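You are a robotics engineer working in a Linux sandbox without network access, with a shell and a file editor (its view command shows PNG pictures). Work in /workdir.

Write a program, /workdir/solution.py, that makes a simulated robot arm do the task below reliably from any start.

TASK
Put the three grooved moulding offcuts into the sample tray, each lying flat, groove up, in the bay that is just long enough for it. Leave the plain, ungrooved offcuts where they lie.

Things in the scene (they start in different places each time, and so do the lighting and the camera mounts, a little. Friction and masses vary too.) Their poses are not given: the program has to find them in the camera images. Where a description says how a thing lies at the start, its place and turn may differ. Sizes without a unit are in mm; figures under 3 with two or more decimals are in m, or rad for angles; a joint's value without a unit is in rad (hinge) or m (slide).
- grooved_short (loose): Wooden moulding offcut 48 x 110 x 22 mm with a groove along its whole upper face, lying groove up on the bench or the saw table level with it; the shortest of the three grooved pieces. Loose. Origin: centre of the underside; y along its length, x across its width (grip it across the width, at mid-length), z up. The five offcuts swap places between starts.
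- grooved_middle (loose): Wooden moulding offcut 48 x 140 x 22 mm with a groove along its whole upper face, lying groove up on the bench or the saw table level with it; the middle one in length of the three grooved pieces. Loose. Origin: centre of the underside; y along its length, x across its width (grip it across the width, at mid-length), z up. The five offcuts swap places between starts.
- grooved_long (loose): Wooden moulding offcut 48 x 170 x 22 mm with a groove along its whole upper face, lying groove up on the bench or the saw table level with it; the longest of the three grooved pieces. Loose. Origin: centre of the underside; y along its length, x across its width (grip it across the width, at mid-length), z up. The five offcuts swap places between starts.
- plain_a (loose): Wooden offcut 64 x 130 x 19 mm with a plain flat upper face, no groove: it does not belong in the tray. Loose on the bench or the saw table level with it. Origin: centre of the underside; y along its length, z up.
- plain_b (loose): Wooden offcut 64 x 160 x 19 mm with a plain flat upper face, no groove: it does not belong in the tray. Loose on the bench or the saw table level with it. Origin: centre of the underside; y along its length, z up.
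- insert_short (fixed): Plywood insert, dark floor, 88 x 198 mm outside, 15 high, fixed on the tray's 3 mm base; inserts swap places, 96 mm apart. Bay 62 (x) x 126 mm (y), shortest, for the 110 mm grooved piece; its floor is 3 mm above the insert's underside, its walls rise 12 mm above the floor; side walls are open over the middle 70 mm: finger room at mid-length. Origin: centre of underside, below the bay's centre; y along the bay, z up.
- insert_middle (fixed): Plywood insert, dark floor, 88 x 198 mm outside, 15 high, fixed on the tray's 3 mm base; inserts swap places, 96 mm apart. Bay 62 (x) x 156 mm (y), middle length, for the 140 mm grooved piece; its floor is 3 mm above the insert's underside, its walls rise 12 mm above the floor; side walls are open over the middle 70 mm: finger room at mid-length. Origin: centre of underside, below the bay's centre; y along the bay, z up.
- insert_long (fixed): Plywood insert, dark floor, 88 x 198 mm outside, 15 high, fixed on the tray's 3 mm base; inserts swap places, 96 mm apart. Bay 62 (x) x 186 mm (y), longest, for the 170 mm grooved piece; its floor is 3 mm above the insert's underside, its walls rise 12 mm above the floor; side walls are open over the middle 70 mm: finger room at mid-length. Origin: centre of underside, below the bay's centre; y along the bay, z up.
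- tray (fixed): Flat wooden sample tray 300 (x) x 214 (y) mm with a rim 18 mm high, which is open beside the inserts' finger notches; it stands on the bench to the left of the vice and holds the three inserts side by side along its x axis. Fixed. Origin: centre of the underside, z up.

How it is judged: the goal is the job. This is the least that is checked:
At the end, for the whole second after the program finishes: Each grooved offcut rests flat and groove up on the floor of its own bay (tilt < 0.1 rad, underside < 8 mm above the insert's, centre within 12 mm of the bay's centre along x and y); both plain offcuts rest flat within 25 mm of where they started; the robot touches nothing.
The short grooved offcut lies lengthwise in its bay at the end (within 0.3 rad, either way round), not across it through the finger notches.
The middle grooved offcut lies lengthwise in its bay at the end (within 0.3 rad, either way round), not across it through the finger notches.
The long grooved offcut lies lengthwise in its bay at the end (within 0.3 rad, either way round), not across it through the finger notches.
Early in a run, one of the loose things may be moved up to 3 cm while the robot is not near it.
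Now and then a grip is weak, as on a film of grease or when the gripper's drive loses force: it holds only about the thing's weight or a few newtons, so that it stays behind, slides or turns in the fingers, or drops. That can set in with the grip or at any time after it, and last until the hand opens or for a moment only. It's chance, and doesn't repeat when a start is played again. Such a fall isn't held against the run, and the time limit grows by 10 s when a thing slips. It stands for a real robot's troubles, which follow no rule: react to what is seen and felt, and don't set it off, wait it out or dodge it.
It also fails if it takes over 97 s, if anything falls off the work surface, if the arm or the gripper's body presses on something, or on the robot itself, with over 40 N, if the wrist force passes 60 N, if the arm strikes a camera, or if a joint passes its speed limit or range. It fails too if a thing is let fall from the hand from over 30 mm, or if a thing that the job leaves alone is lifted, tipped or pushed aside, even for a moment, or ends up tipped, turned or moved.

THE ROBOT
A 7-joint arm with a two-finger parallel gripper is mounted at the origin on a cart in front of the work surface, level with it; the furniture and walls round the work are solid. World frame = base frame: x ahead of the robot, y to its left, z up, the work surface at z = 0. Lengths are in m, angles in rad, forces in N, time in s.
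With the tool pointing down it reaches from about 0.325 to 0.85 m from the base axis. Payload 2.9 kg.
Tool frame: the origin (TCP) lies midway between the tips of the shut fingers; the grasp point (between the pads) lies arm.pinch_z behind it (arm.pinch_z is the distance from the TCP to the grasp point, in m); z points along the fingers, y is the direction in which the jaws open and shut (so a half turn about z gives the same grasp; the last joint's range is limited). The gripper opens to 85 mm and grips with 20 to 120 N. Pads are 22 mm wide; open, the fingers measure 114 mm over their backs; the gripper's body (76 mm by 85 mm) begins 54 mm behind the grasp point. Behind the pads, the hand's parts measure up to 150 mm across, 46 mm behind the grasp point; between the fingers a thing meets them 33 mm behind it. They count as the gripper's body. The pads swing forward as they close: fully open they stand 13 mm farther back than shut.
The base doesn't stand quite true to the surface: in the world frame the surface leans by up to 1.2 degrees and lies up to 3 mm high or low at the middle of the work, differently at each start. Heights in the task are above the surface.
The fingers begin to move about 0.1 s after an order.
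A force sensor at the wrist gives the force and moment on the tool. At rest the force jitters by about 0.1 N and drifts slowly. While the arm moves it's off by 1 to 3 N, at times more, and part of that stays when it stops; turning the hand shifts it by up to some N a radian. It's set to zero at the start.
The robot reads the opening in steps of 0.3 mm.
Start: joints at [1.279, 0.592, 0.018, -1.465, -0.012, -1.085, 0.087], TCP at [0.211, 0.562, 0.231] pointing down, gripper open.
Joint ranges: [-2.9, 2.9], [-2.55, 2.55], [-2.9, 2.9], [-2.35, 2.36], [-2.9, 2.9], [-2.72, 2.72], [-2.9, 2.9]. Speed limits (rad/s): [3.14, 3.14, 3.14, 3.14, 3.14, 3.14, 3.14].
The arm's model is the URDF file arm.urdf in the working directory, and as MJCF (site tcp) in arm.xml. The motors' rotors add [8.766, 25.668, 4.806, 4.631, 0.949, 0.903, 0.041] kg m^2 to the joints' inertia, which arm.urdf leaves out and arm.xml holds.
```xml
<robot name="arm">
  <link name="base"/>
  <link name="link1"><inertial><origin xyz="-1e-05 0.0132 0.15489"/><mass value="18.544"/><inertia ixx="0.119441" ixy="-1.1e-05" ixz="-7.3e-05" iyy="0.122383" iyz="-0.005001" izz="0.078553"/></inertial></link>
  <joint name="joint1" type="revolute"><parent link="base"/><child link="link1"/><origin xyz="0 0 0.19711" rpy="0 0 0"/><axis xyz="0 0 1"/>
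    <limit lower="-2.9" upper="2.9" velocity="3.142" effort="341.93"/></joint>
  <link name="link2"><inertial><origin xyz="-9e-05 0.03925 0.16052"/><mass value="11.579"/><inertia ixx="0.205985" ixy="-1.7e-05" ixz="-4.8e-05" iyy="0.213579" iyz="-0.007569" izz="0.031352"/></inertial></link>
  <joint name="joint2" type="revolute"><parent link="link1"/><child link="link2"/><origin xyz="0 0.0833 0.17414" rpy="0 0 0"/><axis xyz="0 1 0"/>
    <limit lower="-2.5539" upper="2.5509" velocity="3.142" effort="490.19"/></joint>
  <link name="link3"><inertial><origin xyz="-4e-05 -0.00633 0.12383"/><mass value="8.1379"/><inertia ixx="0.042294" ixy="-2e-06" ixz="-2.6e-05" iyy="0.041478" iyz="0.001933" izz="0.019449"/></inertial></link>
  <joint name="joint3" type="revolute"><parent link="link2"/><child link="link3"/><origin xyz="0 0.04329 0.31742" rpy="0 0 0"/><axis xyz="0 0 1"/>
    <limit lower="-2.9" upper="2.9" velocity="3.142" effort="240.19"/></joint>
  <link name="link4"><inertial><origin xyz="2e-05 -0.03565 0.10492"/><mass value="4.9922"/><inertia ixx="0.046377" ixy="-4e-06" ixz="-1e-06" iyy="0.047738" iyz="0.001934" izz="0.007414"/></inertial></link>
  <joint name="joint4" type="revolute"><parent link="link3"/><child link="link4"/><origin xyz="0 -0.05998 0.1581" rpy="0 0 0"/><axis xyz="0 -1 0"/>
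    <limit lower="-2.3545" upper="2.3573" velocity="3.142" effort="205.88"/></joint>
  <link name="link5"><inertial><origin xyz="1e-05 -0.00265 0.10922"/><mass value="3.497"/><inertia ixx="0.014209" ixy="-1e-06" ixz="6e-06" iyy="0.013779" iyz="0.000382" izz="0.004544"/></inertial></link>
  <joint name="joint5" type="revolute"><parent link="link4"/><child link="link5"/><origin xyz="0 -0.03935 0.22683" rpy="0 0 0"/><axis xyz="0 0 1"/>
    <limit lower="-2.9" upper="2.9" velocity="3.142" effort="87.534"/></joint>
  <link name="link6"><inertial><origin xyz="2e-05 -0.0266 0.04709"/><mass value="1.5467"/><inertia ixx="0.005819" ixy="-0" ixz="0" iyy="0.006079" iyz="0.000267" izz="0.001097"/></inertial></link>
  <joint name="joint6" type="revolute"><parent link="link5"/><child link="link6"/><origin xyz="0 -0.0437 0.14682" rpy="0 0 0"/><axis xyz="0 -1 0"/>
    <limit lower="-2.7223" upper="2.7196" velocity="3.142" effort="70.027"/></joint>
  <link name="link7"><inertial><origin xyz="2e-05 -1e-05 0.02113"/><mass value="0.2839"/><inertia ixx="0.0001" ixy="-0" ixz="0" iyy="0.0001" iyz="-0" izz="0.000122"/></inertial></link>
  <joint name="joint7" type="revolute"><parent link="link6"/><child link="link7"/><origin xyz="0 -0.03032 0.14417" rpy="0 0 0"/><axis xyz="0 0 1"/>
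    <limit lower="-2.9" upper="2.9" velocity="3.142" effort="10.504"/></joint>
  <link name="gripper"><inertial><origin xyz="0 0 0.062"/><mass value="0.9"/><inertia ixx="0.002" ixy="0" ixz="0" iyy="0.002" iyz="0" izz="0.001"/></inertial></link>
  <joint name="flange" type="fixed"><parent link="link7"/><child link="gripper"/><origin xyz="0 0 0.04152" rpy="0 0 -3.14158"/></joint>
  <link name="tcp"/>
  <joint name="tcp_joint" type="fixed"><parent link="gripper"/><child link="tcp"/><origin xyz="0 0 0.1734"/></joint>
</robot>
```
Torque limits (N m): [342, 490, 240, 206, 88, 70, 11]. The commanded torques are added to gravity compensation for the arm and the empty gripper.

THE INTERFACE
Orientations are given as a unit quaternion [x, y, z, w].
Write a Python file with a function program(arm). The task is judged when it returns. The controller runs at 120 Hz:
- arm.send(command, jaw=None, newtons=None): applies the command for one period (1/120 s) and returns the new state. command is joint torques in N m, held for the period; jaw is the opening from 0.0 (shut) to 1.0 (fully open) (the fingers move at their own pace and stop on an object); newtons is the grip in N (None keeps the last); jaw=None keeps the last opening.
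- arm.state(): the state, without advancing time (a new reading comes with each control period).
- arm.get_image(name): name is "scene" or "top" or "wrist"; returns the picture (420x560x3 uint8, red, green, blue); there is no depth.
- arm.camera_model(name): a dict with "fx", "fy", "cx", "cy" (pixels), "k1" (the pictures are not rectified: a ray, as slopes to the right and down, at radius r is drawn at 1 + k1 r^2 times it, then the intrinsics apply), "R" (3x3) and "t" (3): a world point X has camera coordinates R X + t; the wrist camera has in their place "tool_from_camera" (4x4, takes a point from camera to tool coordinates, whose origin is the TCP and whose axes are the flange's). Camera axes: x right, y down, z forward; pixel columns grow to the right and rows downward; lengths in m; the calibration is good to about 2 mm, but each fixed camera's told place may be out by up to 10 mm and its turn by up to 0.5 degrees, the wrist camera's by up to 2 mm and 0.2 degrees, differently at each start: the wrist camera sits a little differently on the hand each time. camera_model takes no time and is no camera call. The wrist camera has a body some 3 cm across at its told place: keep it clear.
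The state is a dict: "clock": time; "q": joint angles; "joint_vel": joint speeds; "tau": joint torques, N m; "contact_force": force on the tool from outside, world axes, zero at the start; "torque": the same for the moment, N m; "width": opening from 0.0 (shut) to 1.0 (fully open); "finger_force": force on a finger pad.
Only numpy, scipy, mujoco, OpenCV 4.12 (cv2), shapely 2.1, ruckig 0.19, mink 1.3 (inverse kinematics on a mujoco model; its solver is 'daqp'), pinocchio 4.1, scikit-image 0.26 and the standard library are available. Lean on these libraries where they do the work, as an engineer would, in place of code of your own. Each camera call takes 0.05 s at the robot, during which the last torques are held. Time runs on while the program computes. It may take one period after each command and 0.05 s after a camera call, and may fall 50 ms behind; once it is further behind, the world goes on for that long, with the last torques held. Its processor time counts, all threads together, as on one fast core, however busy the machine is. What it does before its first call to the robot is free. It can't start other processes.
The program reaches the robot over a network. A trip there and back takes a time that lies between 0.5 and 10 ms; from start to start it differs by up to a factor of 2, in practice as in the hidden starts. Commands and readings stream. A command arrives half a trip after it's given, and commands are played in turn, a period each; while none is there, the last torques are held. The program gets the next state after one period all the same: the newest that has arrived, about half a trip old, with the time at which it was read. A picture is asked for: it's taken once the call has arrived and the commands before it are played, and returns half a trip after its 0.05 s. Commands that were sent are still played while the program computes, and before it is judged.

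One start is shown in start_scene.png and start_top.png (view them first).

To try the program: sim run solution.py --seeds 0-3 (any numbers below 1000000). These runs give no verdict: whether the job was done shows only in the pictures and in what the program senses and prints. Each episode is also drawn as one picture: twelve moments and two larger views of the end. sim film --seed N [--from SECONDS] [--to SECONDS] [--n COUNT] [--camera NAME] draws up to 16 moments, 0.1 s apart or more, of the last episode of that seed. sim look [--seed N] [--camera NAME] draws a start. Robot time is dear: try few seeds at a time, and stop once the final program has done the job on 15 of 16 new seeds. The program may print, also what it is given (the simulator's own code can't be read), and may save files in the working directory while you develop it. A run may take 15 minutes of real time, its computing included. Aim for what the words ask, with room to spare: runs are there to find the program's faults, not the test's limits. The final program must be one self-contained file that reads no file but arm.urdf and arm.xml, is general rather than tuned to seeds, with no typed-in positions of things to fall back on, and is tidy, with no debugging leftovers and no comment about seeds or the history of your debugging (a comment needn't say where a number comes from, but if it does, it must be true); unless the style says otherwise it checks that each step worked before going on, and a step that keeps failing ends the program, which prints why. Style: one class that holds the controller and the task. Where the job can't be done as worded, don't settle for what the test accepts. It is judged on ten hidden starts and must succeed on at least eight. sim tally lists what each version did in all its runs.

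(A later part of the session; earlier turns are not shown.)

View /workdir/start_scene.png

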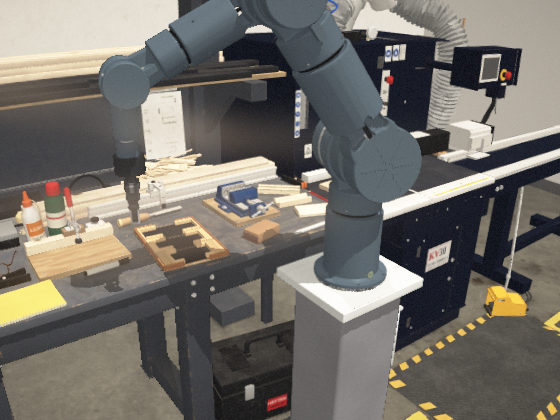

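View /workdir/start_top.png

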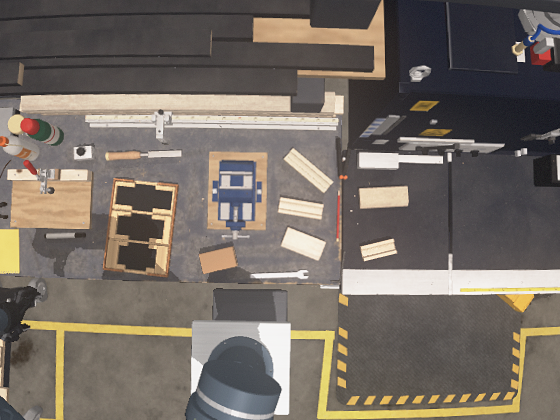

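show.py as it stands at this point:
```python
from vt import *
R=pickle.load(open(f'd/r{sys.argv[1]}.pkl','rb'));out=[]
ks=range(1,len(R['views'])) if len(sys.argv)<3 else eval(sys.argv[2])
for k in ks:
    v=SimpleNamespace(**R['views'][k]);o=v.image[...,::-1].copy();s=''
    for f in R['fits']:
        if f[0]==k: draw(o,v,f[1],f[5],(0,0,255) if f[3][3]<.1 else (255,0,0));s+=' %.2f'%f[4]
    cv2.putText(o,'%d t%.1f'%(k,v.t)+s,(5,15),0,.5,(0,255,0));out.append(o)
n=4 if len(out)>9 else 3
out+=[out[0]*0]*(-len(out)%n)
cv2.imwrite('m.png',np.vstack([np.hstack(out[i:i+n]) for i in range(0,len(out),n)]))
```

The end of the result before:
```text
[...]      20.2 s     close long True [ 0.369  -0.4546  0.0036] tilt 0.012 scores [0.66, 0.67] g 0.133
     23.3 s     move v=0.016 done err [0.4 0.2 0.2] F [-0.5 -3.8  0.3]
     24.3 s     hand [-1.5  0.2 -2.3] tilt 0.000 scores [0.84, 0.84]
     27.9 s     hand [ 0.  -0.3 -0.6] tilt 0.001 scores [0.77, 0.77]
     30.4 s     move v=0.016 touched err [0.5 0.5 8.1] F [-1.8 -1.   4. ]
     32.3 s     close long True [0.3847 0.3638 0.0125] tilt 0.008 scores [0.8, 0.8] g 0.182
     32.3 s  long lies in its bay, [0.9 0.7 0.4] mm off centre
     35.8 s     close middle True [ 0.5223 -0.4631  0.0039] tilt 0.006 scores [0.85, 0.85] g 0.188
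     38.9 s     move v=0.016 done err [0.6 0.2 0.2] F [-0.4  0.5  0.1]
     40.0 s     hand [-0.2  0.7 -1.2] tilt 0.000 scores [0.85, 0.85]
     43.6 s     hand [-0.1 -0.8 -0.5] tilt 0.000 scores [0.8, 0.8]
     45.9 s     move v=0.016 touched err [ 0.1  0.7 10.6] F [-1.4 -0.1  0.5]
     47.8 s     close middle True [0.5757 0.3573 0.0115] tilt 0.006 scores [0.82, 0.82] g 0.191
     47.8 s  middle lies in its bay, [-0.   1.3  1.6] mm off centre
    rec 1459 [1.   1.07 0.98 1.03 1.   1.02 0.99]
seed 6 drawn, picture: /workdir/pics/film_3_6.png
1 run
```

```bash
cd /workdir; python3 show.py 1459; cp m.png m2.png; python3 -c "
import pickle,numpy as np
np.set_printoptions(precision=3,suppress=True,linewidth=200)
L=np.array(pickle.load(open('d/r1459.pkl','rb'))['log'])
print(L[(L[:,0]>44.2)&(L[:,0]<46.4)][::4]);print(L[(L[:,0]>8.9)&(L[:,0]<10)][::6])"
```

View /workdir/m2.png

View /workdir/pics/film_3_6.png

```text
[[44.208  0.575  0.357  0.037 -0.972  0.091 -2.603 46.358 62.748  1.   ]
 [44.242  0.575  0.357  0.034 -0.969  0.54  -3.161 46.358 62.745  1.   ]
 [44.275  0.576  0.357  0.032 -0.075  0.672 -3.01  46.358 62.744  1.   ]
 [44.308  0.577  0.357  0.032 -0.879  0.204 -2.312 46.358 62.743  1.   ]
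 [44.342  0.577  0.357  0.032 -0.761  0.236 -1.04  46.358 62.741  1.   ]
 [44.375  0.577  0.357  0.032 -1.165  0.216 -1.08  46.358 62.744  1.   ]
 [44.408  0.577  0.357  0.032 -0.771  0.162 -0.96  46.358 62.746  1.   ]
 [44.442  0.577  0.357  0.031 -0.993  0.771 -1.238 46.358 62.746  1.   ]
 [44.475  0.577  0.357  0.031 -1.457  0.209 -1.662 46.358 62.748  1.   ]
 [44.508  0.577  0.357  0.031 -1.15   0.378 -1.384 46.358 62.747  1.   ]
 [44.542  0.577  0.357  0.031 -0.867  0.377 -1.01  46.358 62.746  1.   ]
 [44.575  0.577  0.357  0.032 -0.728  0.382 -0.727 46.358 62.746  1.   ]
 [44.608  0.577  0.357  0.031 -0.998  0.502 -0.958 46.358 62.747  1.   ]
 [44.642  0.577  0.357  0.031 -0.778  0.679 -1.127 46.358 62.747  1.   ]
 [44.675  0.577  0.357  0.031 -0.831  0.232 -0.984 46.358 62.747  1.   ]
 [44.708  0.577  0.357  0.031 -1.008  0.144 -0.517 46.358 62.746  1.   ]
 [44.742  0.577  0.357  0.031 -0.463  0.397 -0.688 46.358 62.746  1.   ]
 [44.775  0.577  0.357  0.031 -0.063  0.407 -0.713 46.358 62.746  1.   ]
 [44.808  0.576  0.357  0.03  -0.458  0.081 -0.994 46.358 62.747  1.   ]
 [44.842  0.576  0.357  0.029 -1.488  0.262 -1.359 46.358 62.748  1.   ]
 [44.875  0.576  0.357  0.028 -0.752  0.184 -1.695 46.358 62.748  1.   ]
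 [44.908  0.577  0.357  0.028 -0.942  0.393 -1.492 46.358 62.748  1.   ]
 [44.942  0.577  0.357  0.028 -0.797 -0.207 -0.985 46.358 62.747  1.   ]
 [44.975  0.577  0.357  0.027 -0.687 -0.012 -0.766 46.358 62.748  1.   ]
 [45.008  0.577  0.358  0.027 -1.049  0.509 -0.592 46.358 62.748  1.   ]
 [45.042  0.577  0.358  0.026 -0.789  0.109 -0.657 46.358 62.748  1.   ]
 [45.075  0.577  0.357  0.026 -0.311  0.522 -1.007 46.358 62.748  1.   ]
 [45.108  0.577  0.357  0.025 -0.785  0.17  -0.951 46.358 62.748  1.   ]
 [45.142  0.577  0.357  0.025 -0.614  0.821 -0.736 46.358 62.748  1.   ]
 [45.175  0.577  0.357  0.024 -0.634  0.629 -0.647 46.358 62.748  1.   ]
 [45.208  0.577  0.357  0.024 -0.599  0.444 -0.901 46.358 62.748  1.   ]
 [45.242  0.577  0.357  0.023 -0.371  0.431 -0.596 46.358 62.748  1.   ]
 [45.275  0.577  0.357  0.022 -0.344 -0.207 -1.333 46.358 62.749  1.   ]
 [45.308  0.577  0.357  0.022 -0.626  0.318 -1.043 46.358 62.749  1.   ]
 [45.342  0.577  0.357  0.021 -0.862  0.47  -0.655 46.358 62.749  1.   ]
 [45.375  0.577  0.357  0.021 -0.422  0.386 -1.06  46.358 62.747  1.   ]
 [45.408  0.577  0.357  0.02  -0.858  0.128 -1.414 46.358 62.749  1.   ]
 [45.442  0.577  0.357  0.02  -0.471  0.338 -1.562 46.358 62.749  1.   ]
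 [45.475  0.577  0.357  0.019 -0.641  0.557 -1.01  46.358 62.749  1.   ]
 [45.508  0.577  0.357  0.019 -0.578  0.529 -0.901 46.358 62.749  1.   ]
 [45.542  0.577  0.357  0.018 -1.348  0.084 -0.5   46.358 62.749  1.   ]
 [45.575  0.577  0.357  0.018 -0.934  0.249 -0.569 46.358 62.749  1.   ]
 [45.608  0.577  0.357  0.017 -0.796  0.54  -0.691 46.358 62.749  1.   ]
 [45.642  0.577  0.357  0.017 -0.527  0.505 -0.906 46.358 62.748  1.   ]
 [45.675  0.577  0.357  0.016 -0.946  0.593 -0.933 46.358 62.749  1.   ]
 [45.708  0.577  0.357  0.015 -0.756  1.11  -0.677 46.358 62.748  1.   ]
 [45.742  0.577  0.357  0.015 -0.895  0.686 -0.675 46.358 62.749  1.   ]
 [45.775  0.577  0.357  0.014 -0.905  0.419 -0.819 46.358 62.748  1.   ]
 [45.808  0.577  0.357  0.014 -1.454 -0.209 -0.645 46.358 62.748  1.   ]
 [45.842  0.577  0.357  0.013 -4.23   0.138 13.329 46.358 64.605  1.   ]
 [45.875  0.577  0.357  0.014 -1.404 -0.279  0.619 46.358 63.024  1.   ]
 [45.908  0.577  0.357  0.013 -1.802 -0.219  2.692 46.358 63.082  0.   ]
 [45.942  0.577  0.357  0.013 -1.968 -0.292  2.538 46.358 63.136  0.   ]
 [45.975  0.577  0.357  0.013 -1.753  0.108  2.127 46.358 63.127  0.   ]
 [46.008  0.577  0.357  0.013 -0.971  0.063  0.661 48.97   0.     0.   ]
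 [46.042  0.577  0.357  0.013 -0.563  0.181  0.359 53.54   0.     0.   ]
 [46.075  0.577  0.357  0.013 -1.09   0.212  0.095 58.111  0.     0.   ]
 [46.108  0.577  0.357  0.013 -0.829  0.401  0.326 61.702  0.     0.   ]
 [46.142  0.577  0.357  0.013 -0.865  0.132  0.321 62.028  0.     0.   ]
 [46.175  0.577  0.357  0.013 -0.963  0.167  0.213 62.028  0.     0.   ]
 [46.208  0.577  0.357  0.013 -0.73   0.161  0.4   62.028  0.     0.   ]
 [46.242  0.577  0.357  0.013 -0.971  0.151  0.076 62.028  0.     0.   ]
 [46.275  0.577  0.357  0.013 -0.991  0.111  0.126 62.028  0.     0.   ]
 [46.308  0.577  0.357  0.013 -0.895  0.318  0.133 62.028  0.     0.   ]
 [46.342  0.577  0.357  0.013 -1.025  0.046 -0.412 62.028  0.     0.   ]
 [46.375  0.576  0.357  0.014 -1.179  0.241 -0.856 62.028  0.     0.   ]]
[[ 8.908  0.607 -0.194  0.004  0.3   -0.823  0.491 67.904  0.     0.   ]
 [ 8.958  0.607 -0.194  0.004  0.477 -0.606  0.452 67.904  0.     0.   ]
 [ 9.008  0.607 -0.194  0.003  0.68  -0.302  0.459 67.904  0.     0.   ]
 [ 9.058  0.607 -0.194  0.003  0.253 -0.534  0.2   63.334  0.     0.   ]
 [ 9.108  0.607 -0.194  0.004  0.357 -0.214  0.116 56.152  0.     0.   ]
 [ 9.158  0.607 -0.194  0.004  1.502 -1.476  0.243 48.643  0.068  0.   ]
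 [ 9.208  0.608 -0.194  0.004  1.766 -1.539  0.339 46.358 62.323  0.   ]
 [ 9.258  0.607 -0.194  0.004 -0.077  0.354  9.85  46.358 63.504  0.   ]
 [ 9.308  0.607 -0.194  0.004  0.916 -0.326  6.777 46.358 63.081  1.   ]
 [ 9.358  0.607 -0.194  0.004  1.054 -0.758  6.067 46.358 63.118  1.   ]
 [ 9.408  0.607 -0.193  0.004  1.536 -0.786 -1.849 46.358 62.308  1.   ]
 [ 9.458  0.606 -0.193  0.007 -0.395 -0.392 -2.632 46.358 62.303  1.   ]
 [ 9.508  0.607 -0.193  0.013 -0.096 -0.532 -1.826 46.358 62.307  1.   ]
 [ 9.558  0.608 -0.194  0.019  1.04  -1.172 -0.095 46.358 62.313  1.   ]
 [ 9.608  0.608 -0.194  0.025  0.637 -0.824  0.872 46.358 62.316  1.   ]
 [ 9.658  0.607 -0.194  0.028  0.568 -0.367 -0.311 46.358 62.32   1.   ]
 [ 9.708  0.607 -0.194  0.029  0.39  -0.147 -0.137 46.358 62.317  1.   ]
 [ 9.758  0.607 -0.194  0.028  0.31  -0.636 -0.406 46.358 62.318  1.   ]
 [ 9.808  0.606 -0.193  0.028  0.324 -0.327 -0.766 46.358 62.317  1.   ]
 [ 9.858  0.607 -0.193  0.028  0.37  -0.239 -0.95  46.358 62.316  1.   ]
 [ 9.958  0.607 -0.193  0.028 -0.152 -0.292 -0.97  46.358 62.316  1.   ]]
```

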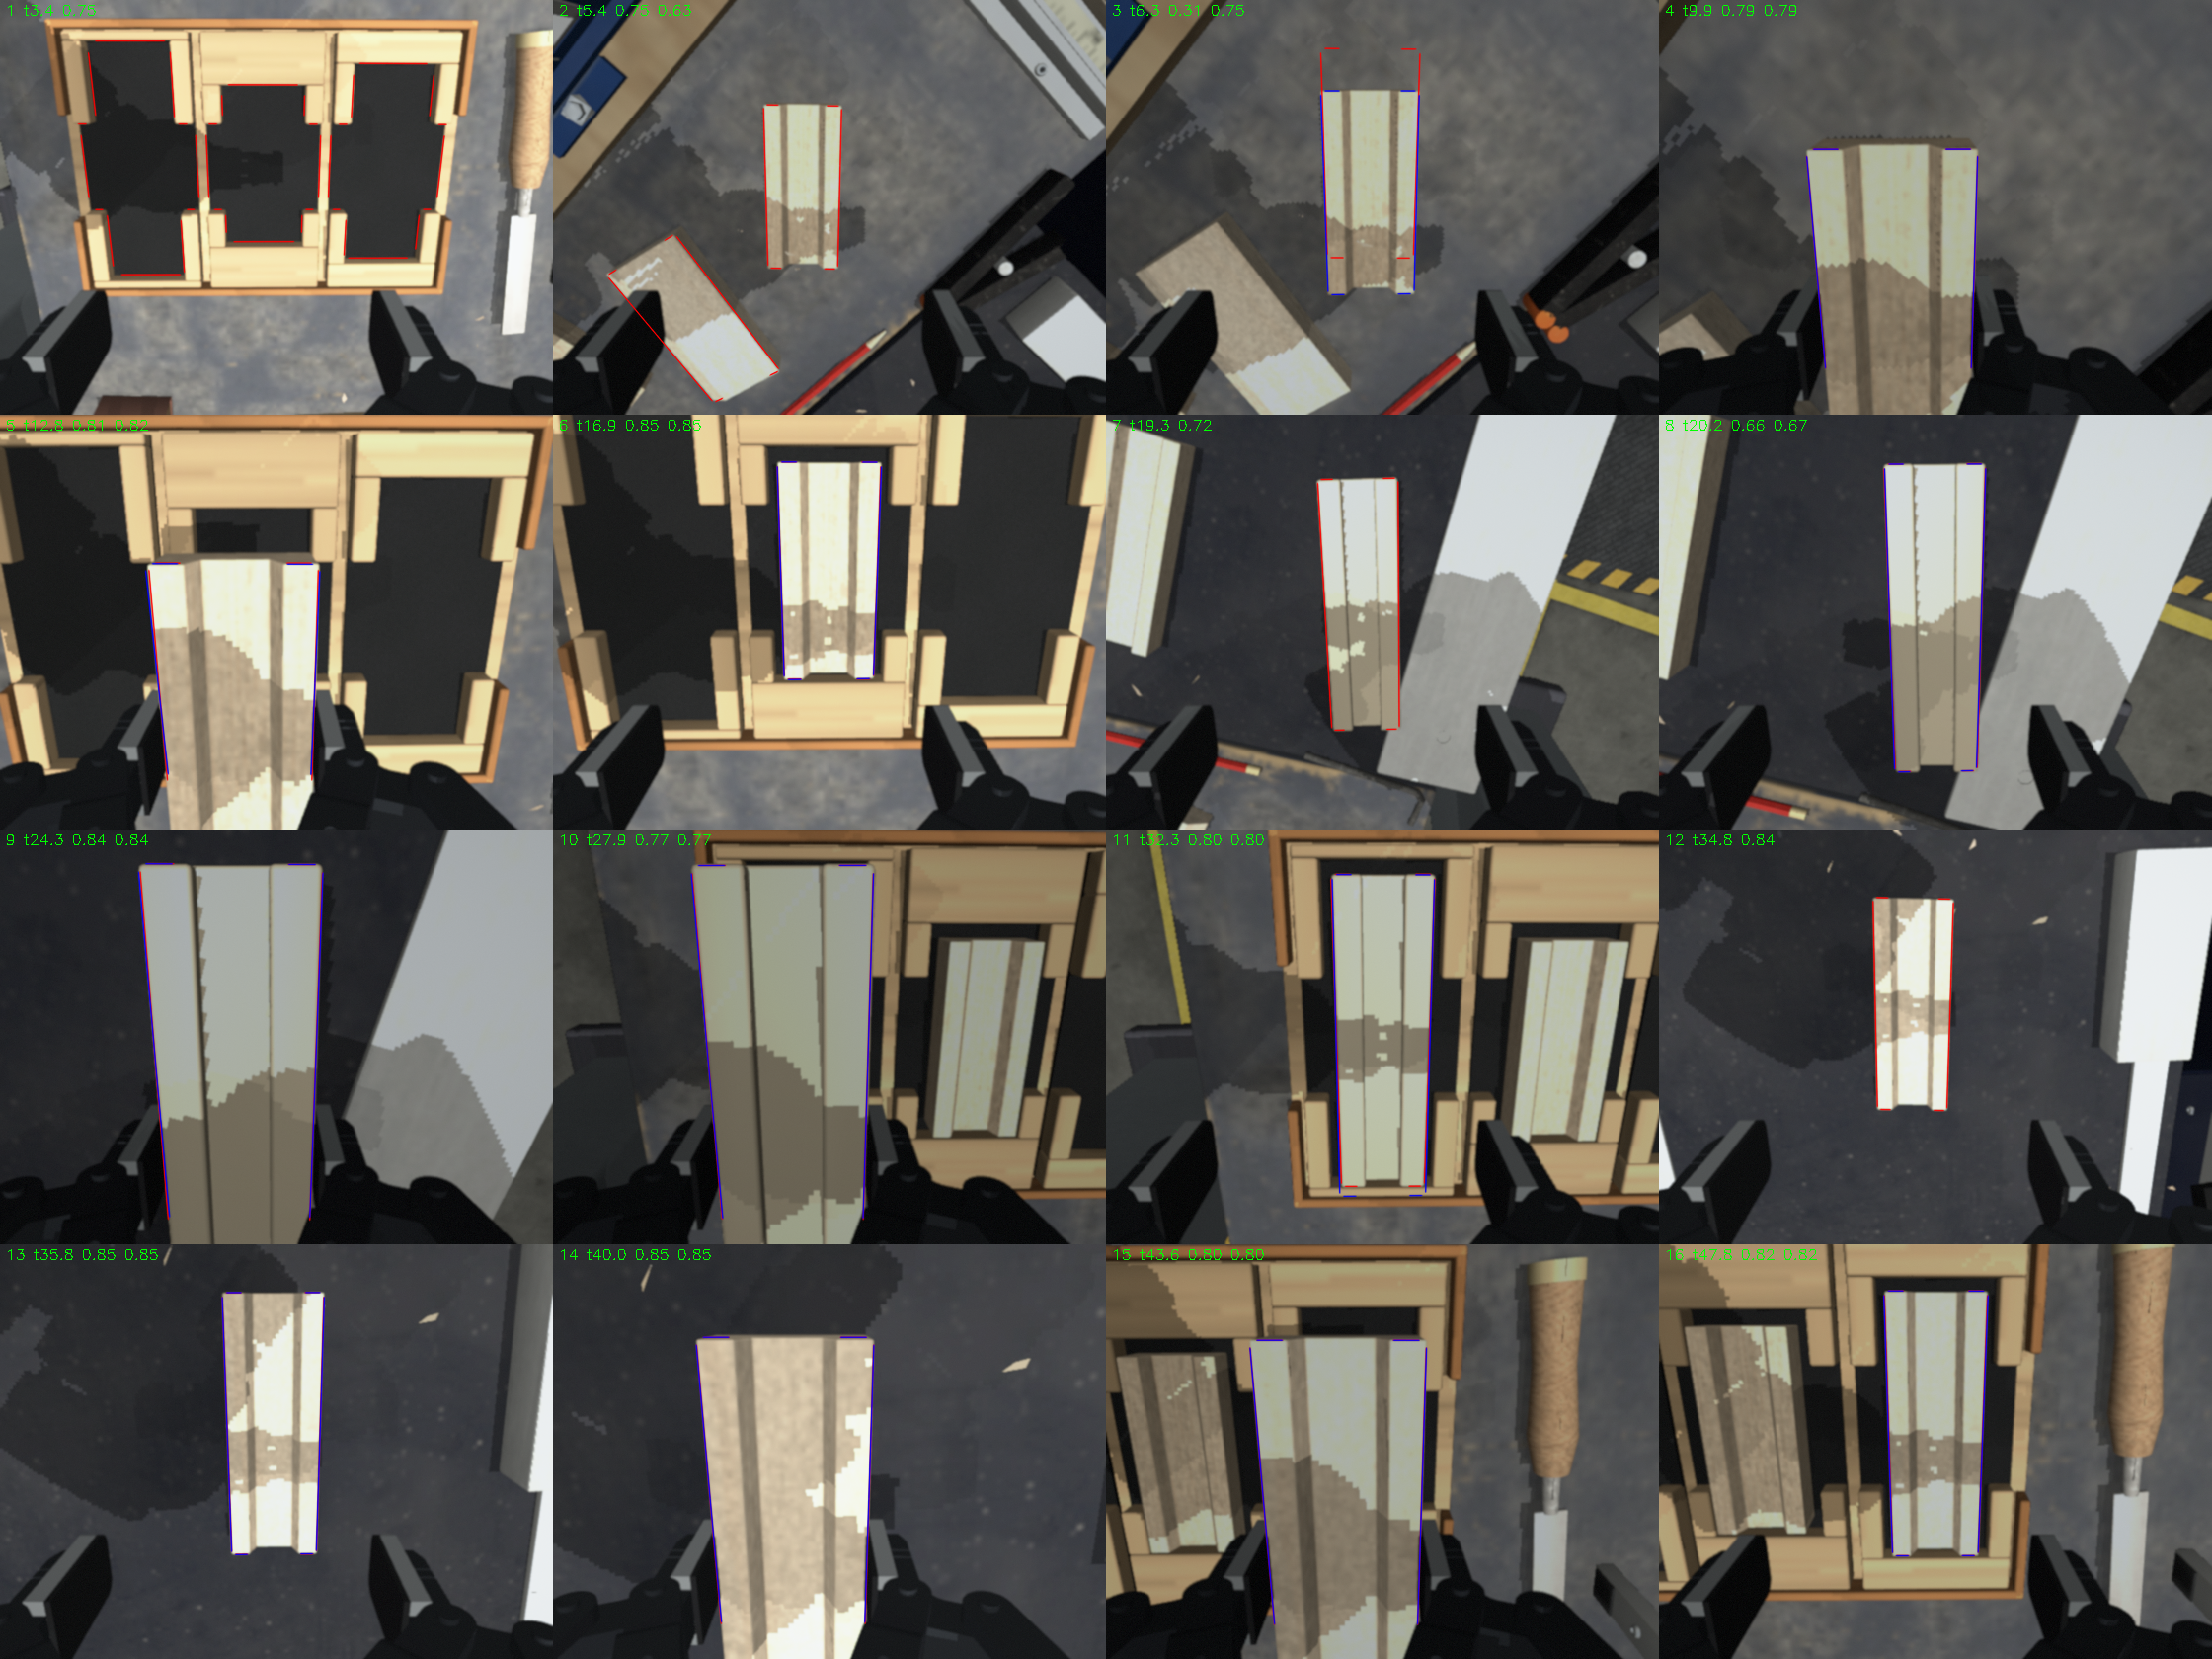

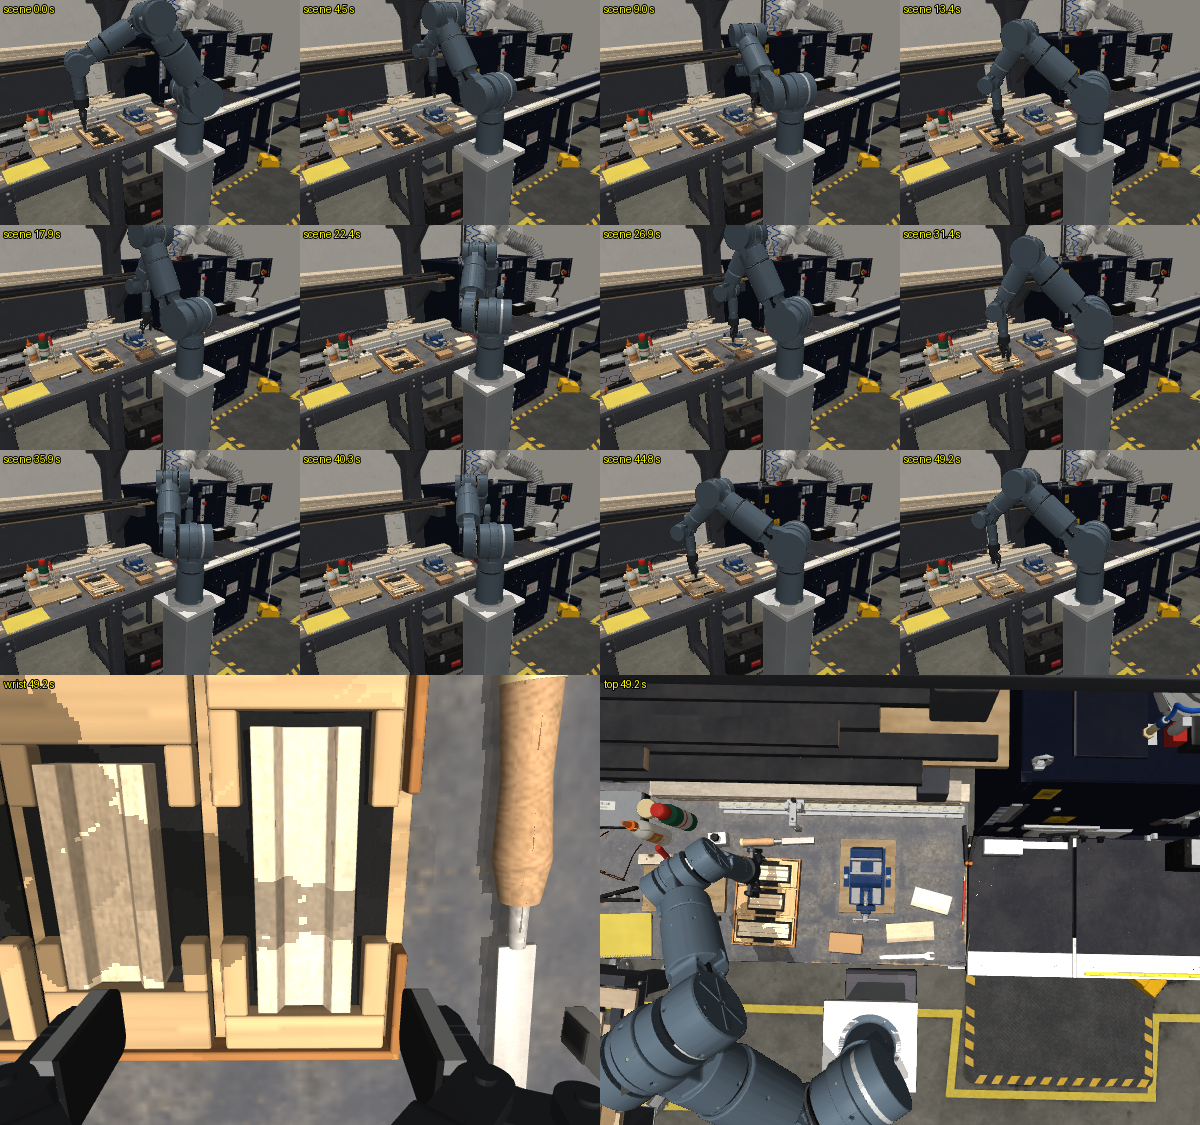

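```bash
cd /workdir; sim film --seed 6 --from 4.9 --to 6.4 --n 16 --camera wrist; python3 -c "
import pickle,numpy as np
np.set_printoptions(precision=3,suppress=True,linewidth=200)
R=pickle.load(open('d/r1459.pkl','rb'));L=np.array(R['log'])
print(L[(L[:,0]>4.8)&(L[:,0]<6.4)][::10,:4]);print([(f[0],f[5][:3,3]) for f in R['fits'][1:5]])"
```

```text
picture: /workdir/pics/part_0_6.png
[[ 4.808  0.609 -0.119  0.166]
 [ 4.892  0.617 -0.148  0.164]
 [ 4.975  0.623 -0.169  0.162]
 [ 5.058  0.627 -0.182  0.161]
 [ 5.142  0.629 -0.188  0.16 ]
 [ 5.225  0.629 -0.188  0.16 ]
 [ 5.308  0.629 -0.188  0.16 ]
 [ 5.508  0.629 -0.188  0.16 ]
 [ 5.592  0.628 -0.188  0.159]
 [ 5.675  0.624 -0.189  0.152]
 [ 5.758  0.616 -0.191  0.138]
 [ 5.842  0.607 -0.194  0.123]
 [ 5.925  0.599 -0.196  0.11 ]
 [ 6.008  0.596 -0.197  0.104]
 [ 6.092  0.595 -0.197  0.103]
 [ 6.175  0.596 -0.197  0.104]
 [ 6.308  0.596 -0.197  0.104]
 [ 6.392  0.596 -0.197  0.103]]
[(2, array([ 0.625, -0.184,  0.003])), (2, array([ 0.494, -0.199, -0.002])), (3, array([ 0.621, -0.18 , -0.003])), (3, array([ 0.607, -0.193,  0.002]))]
```

View /workdir/pics/part_0_6.png

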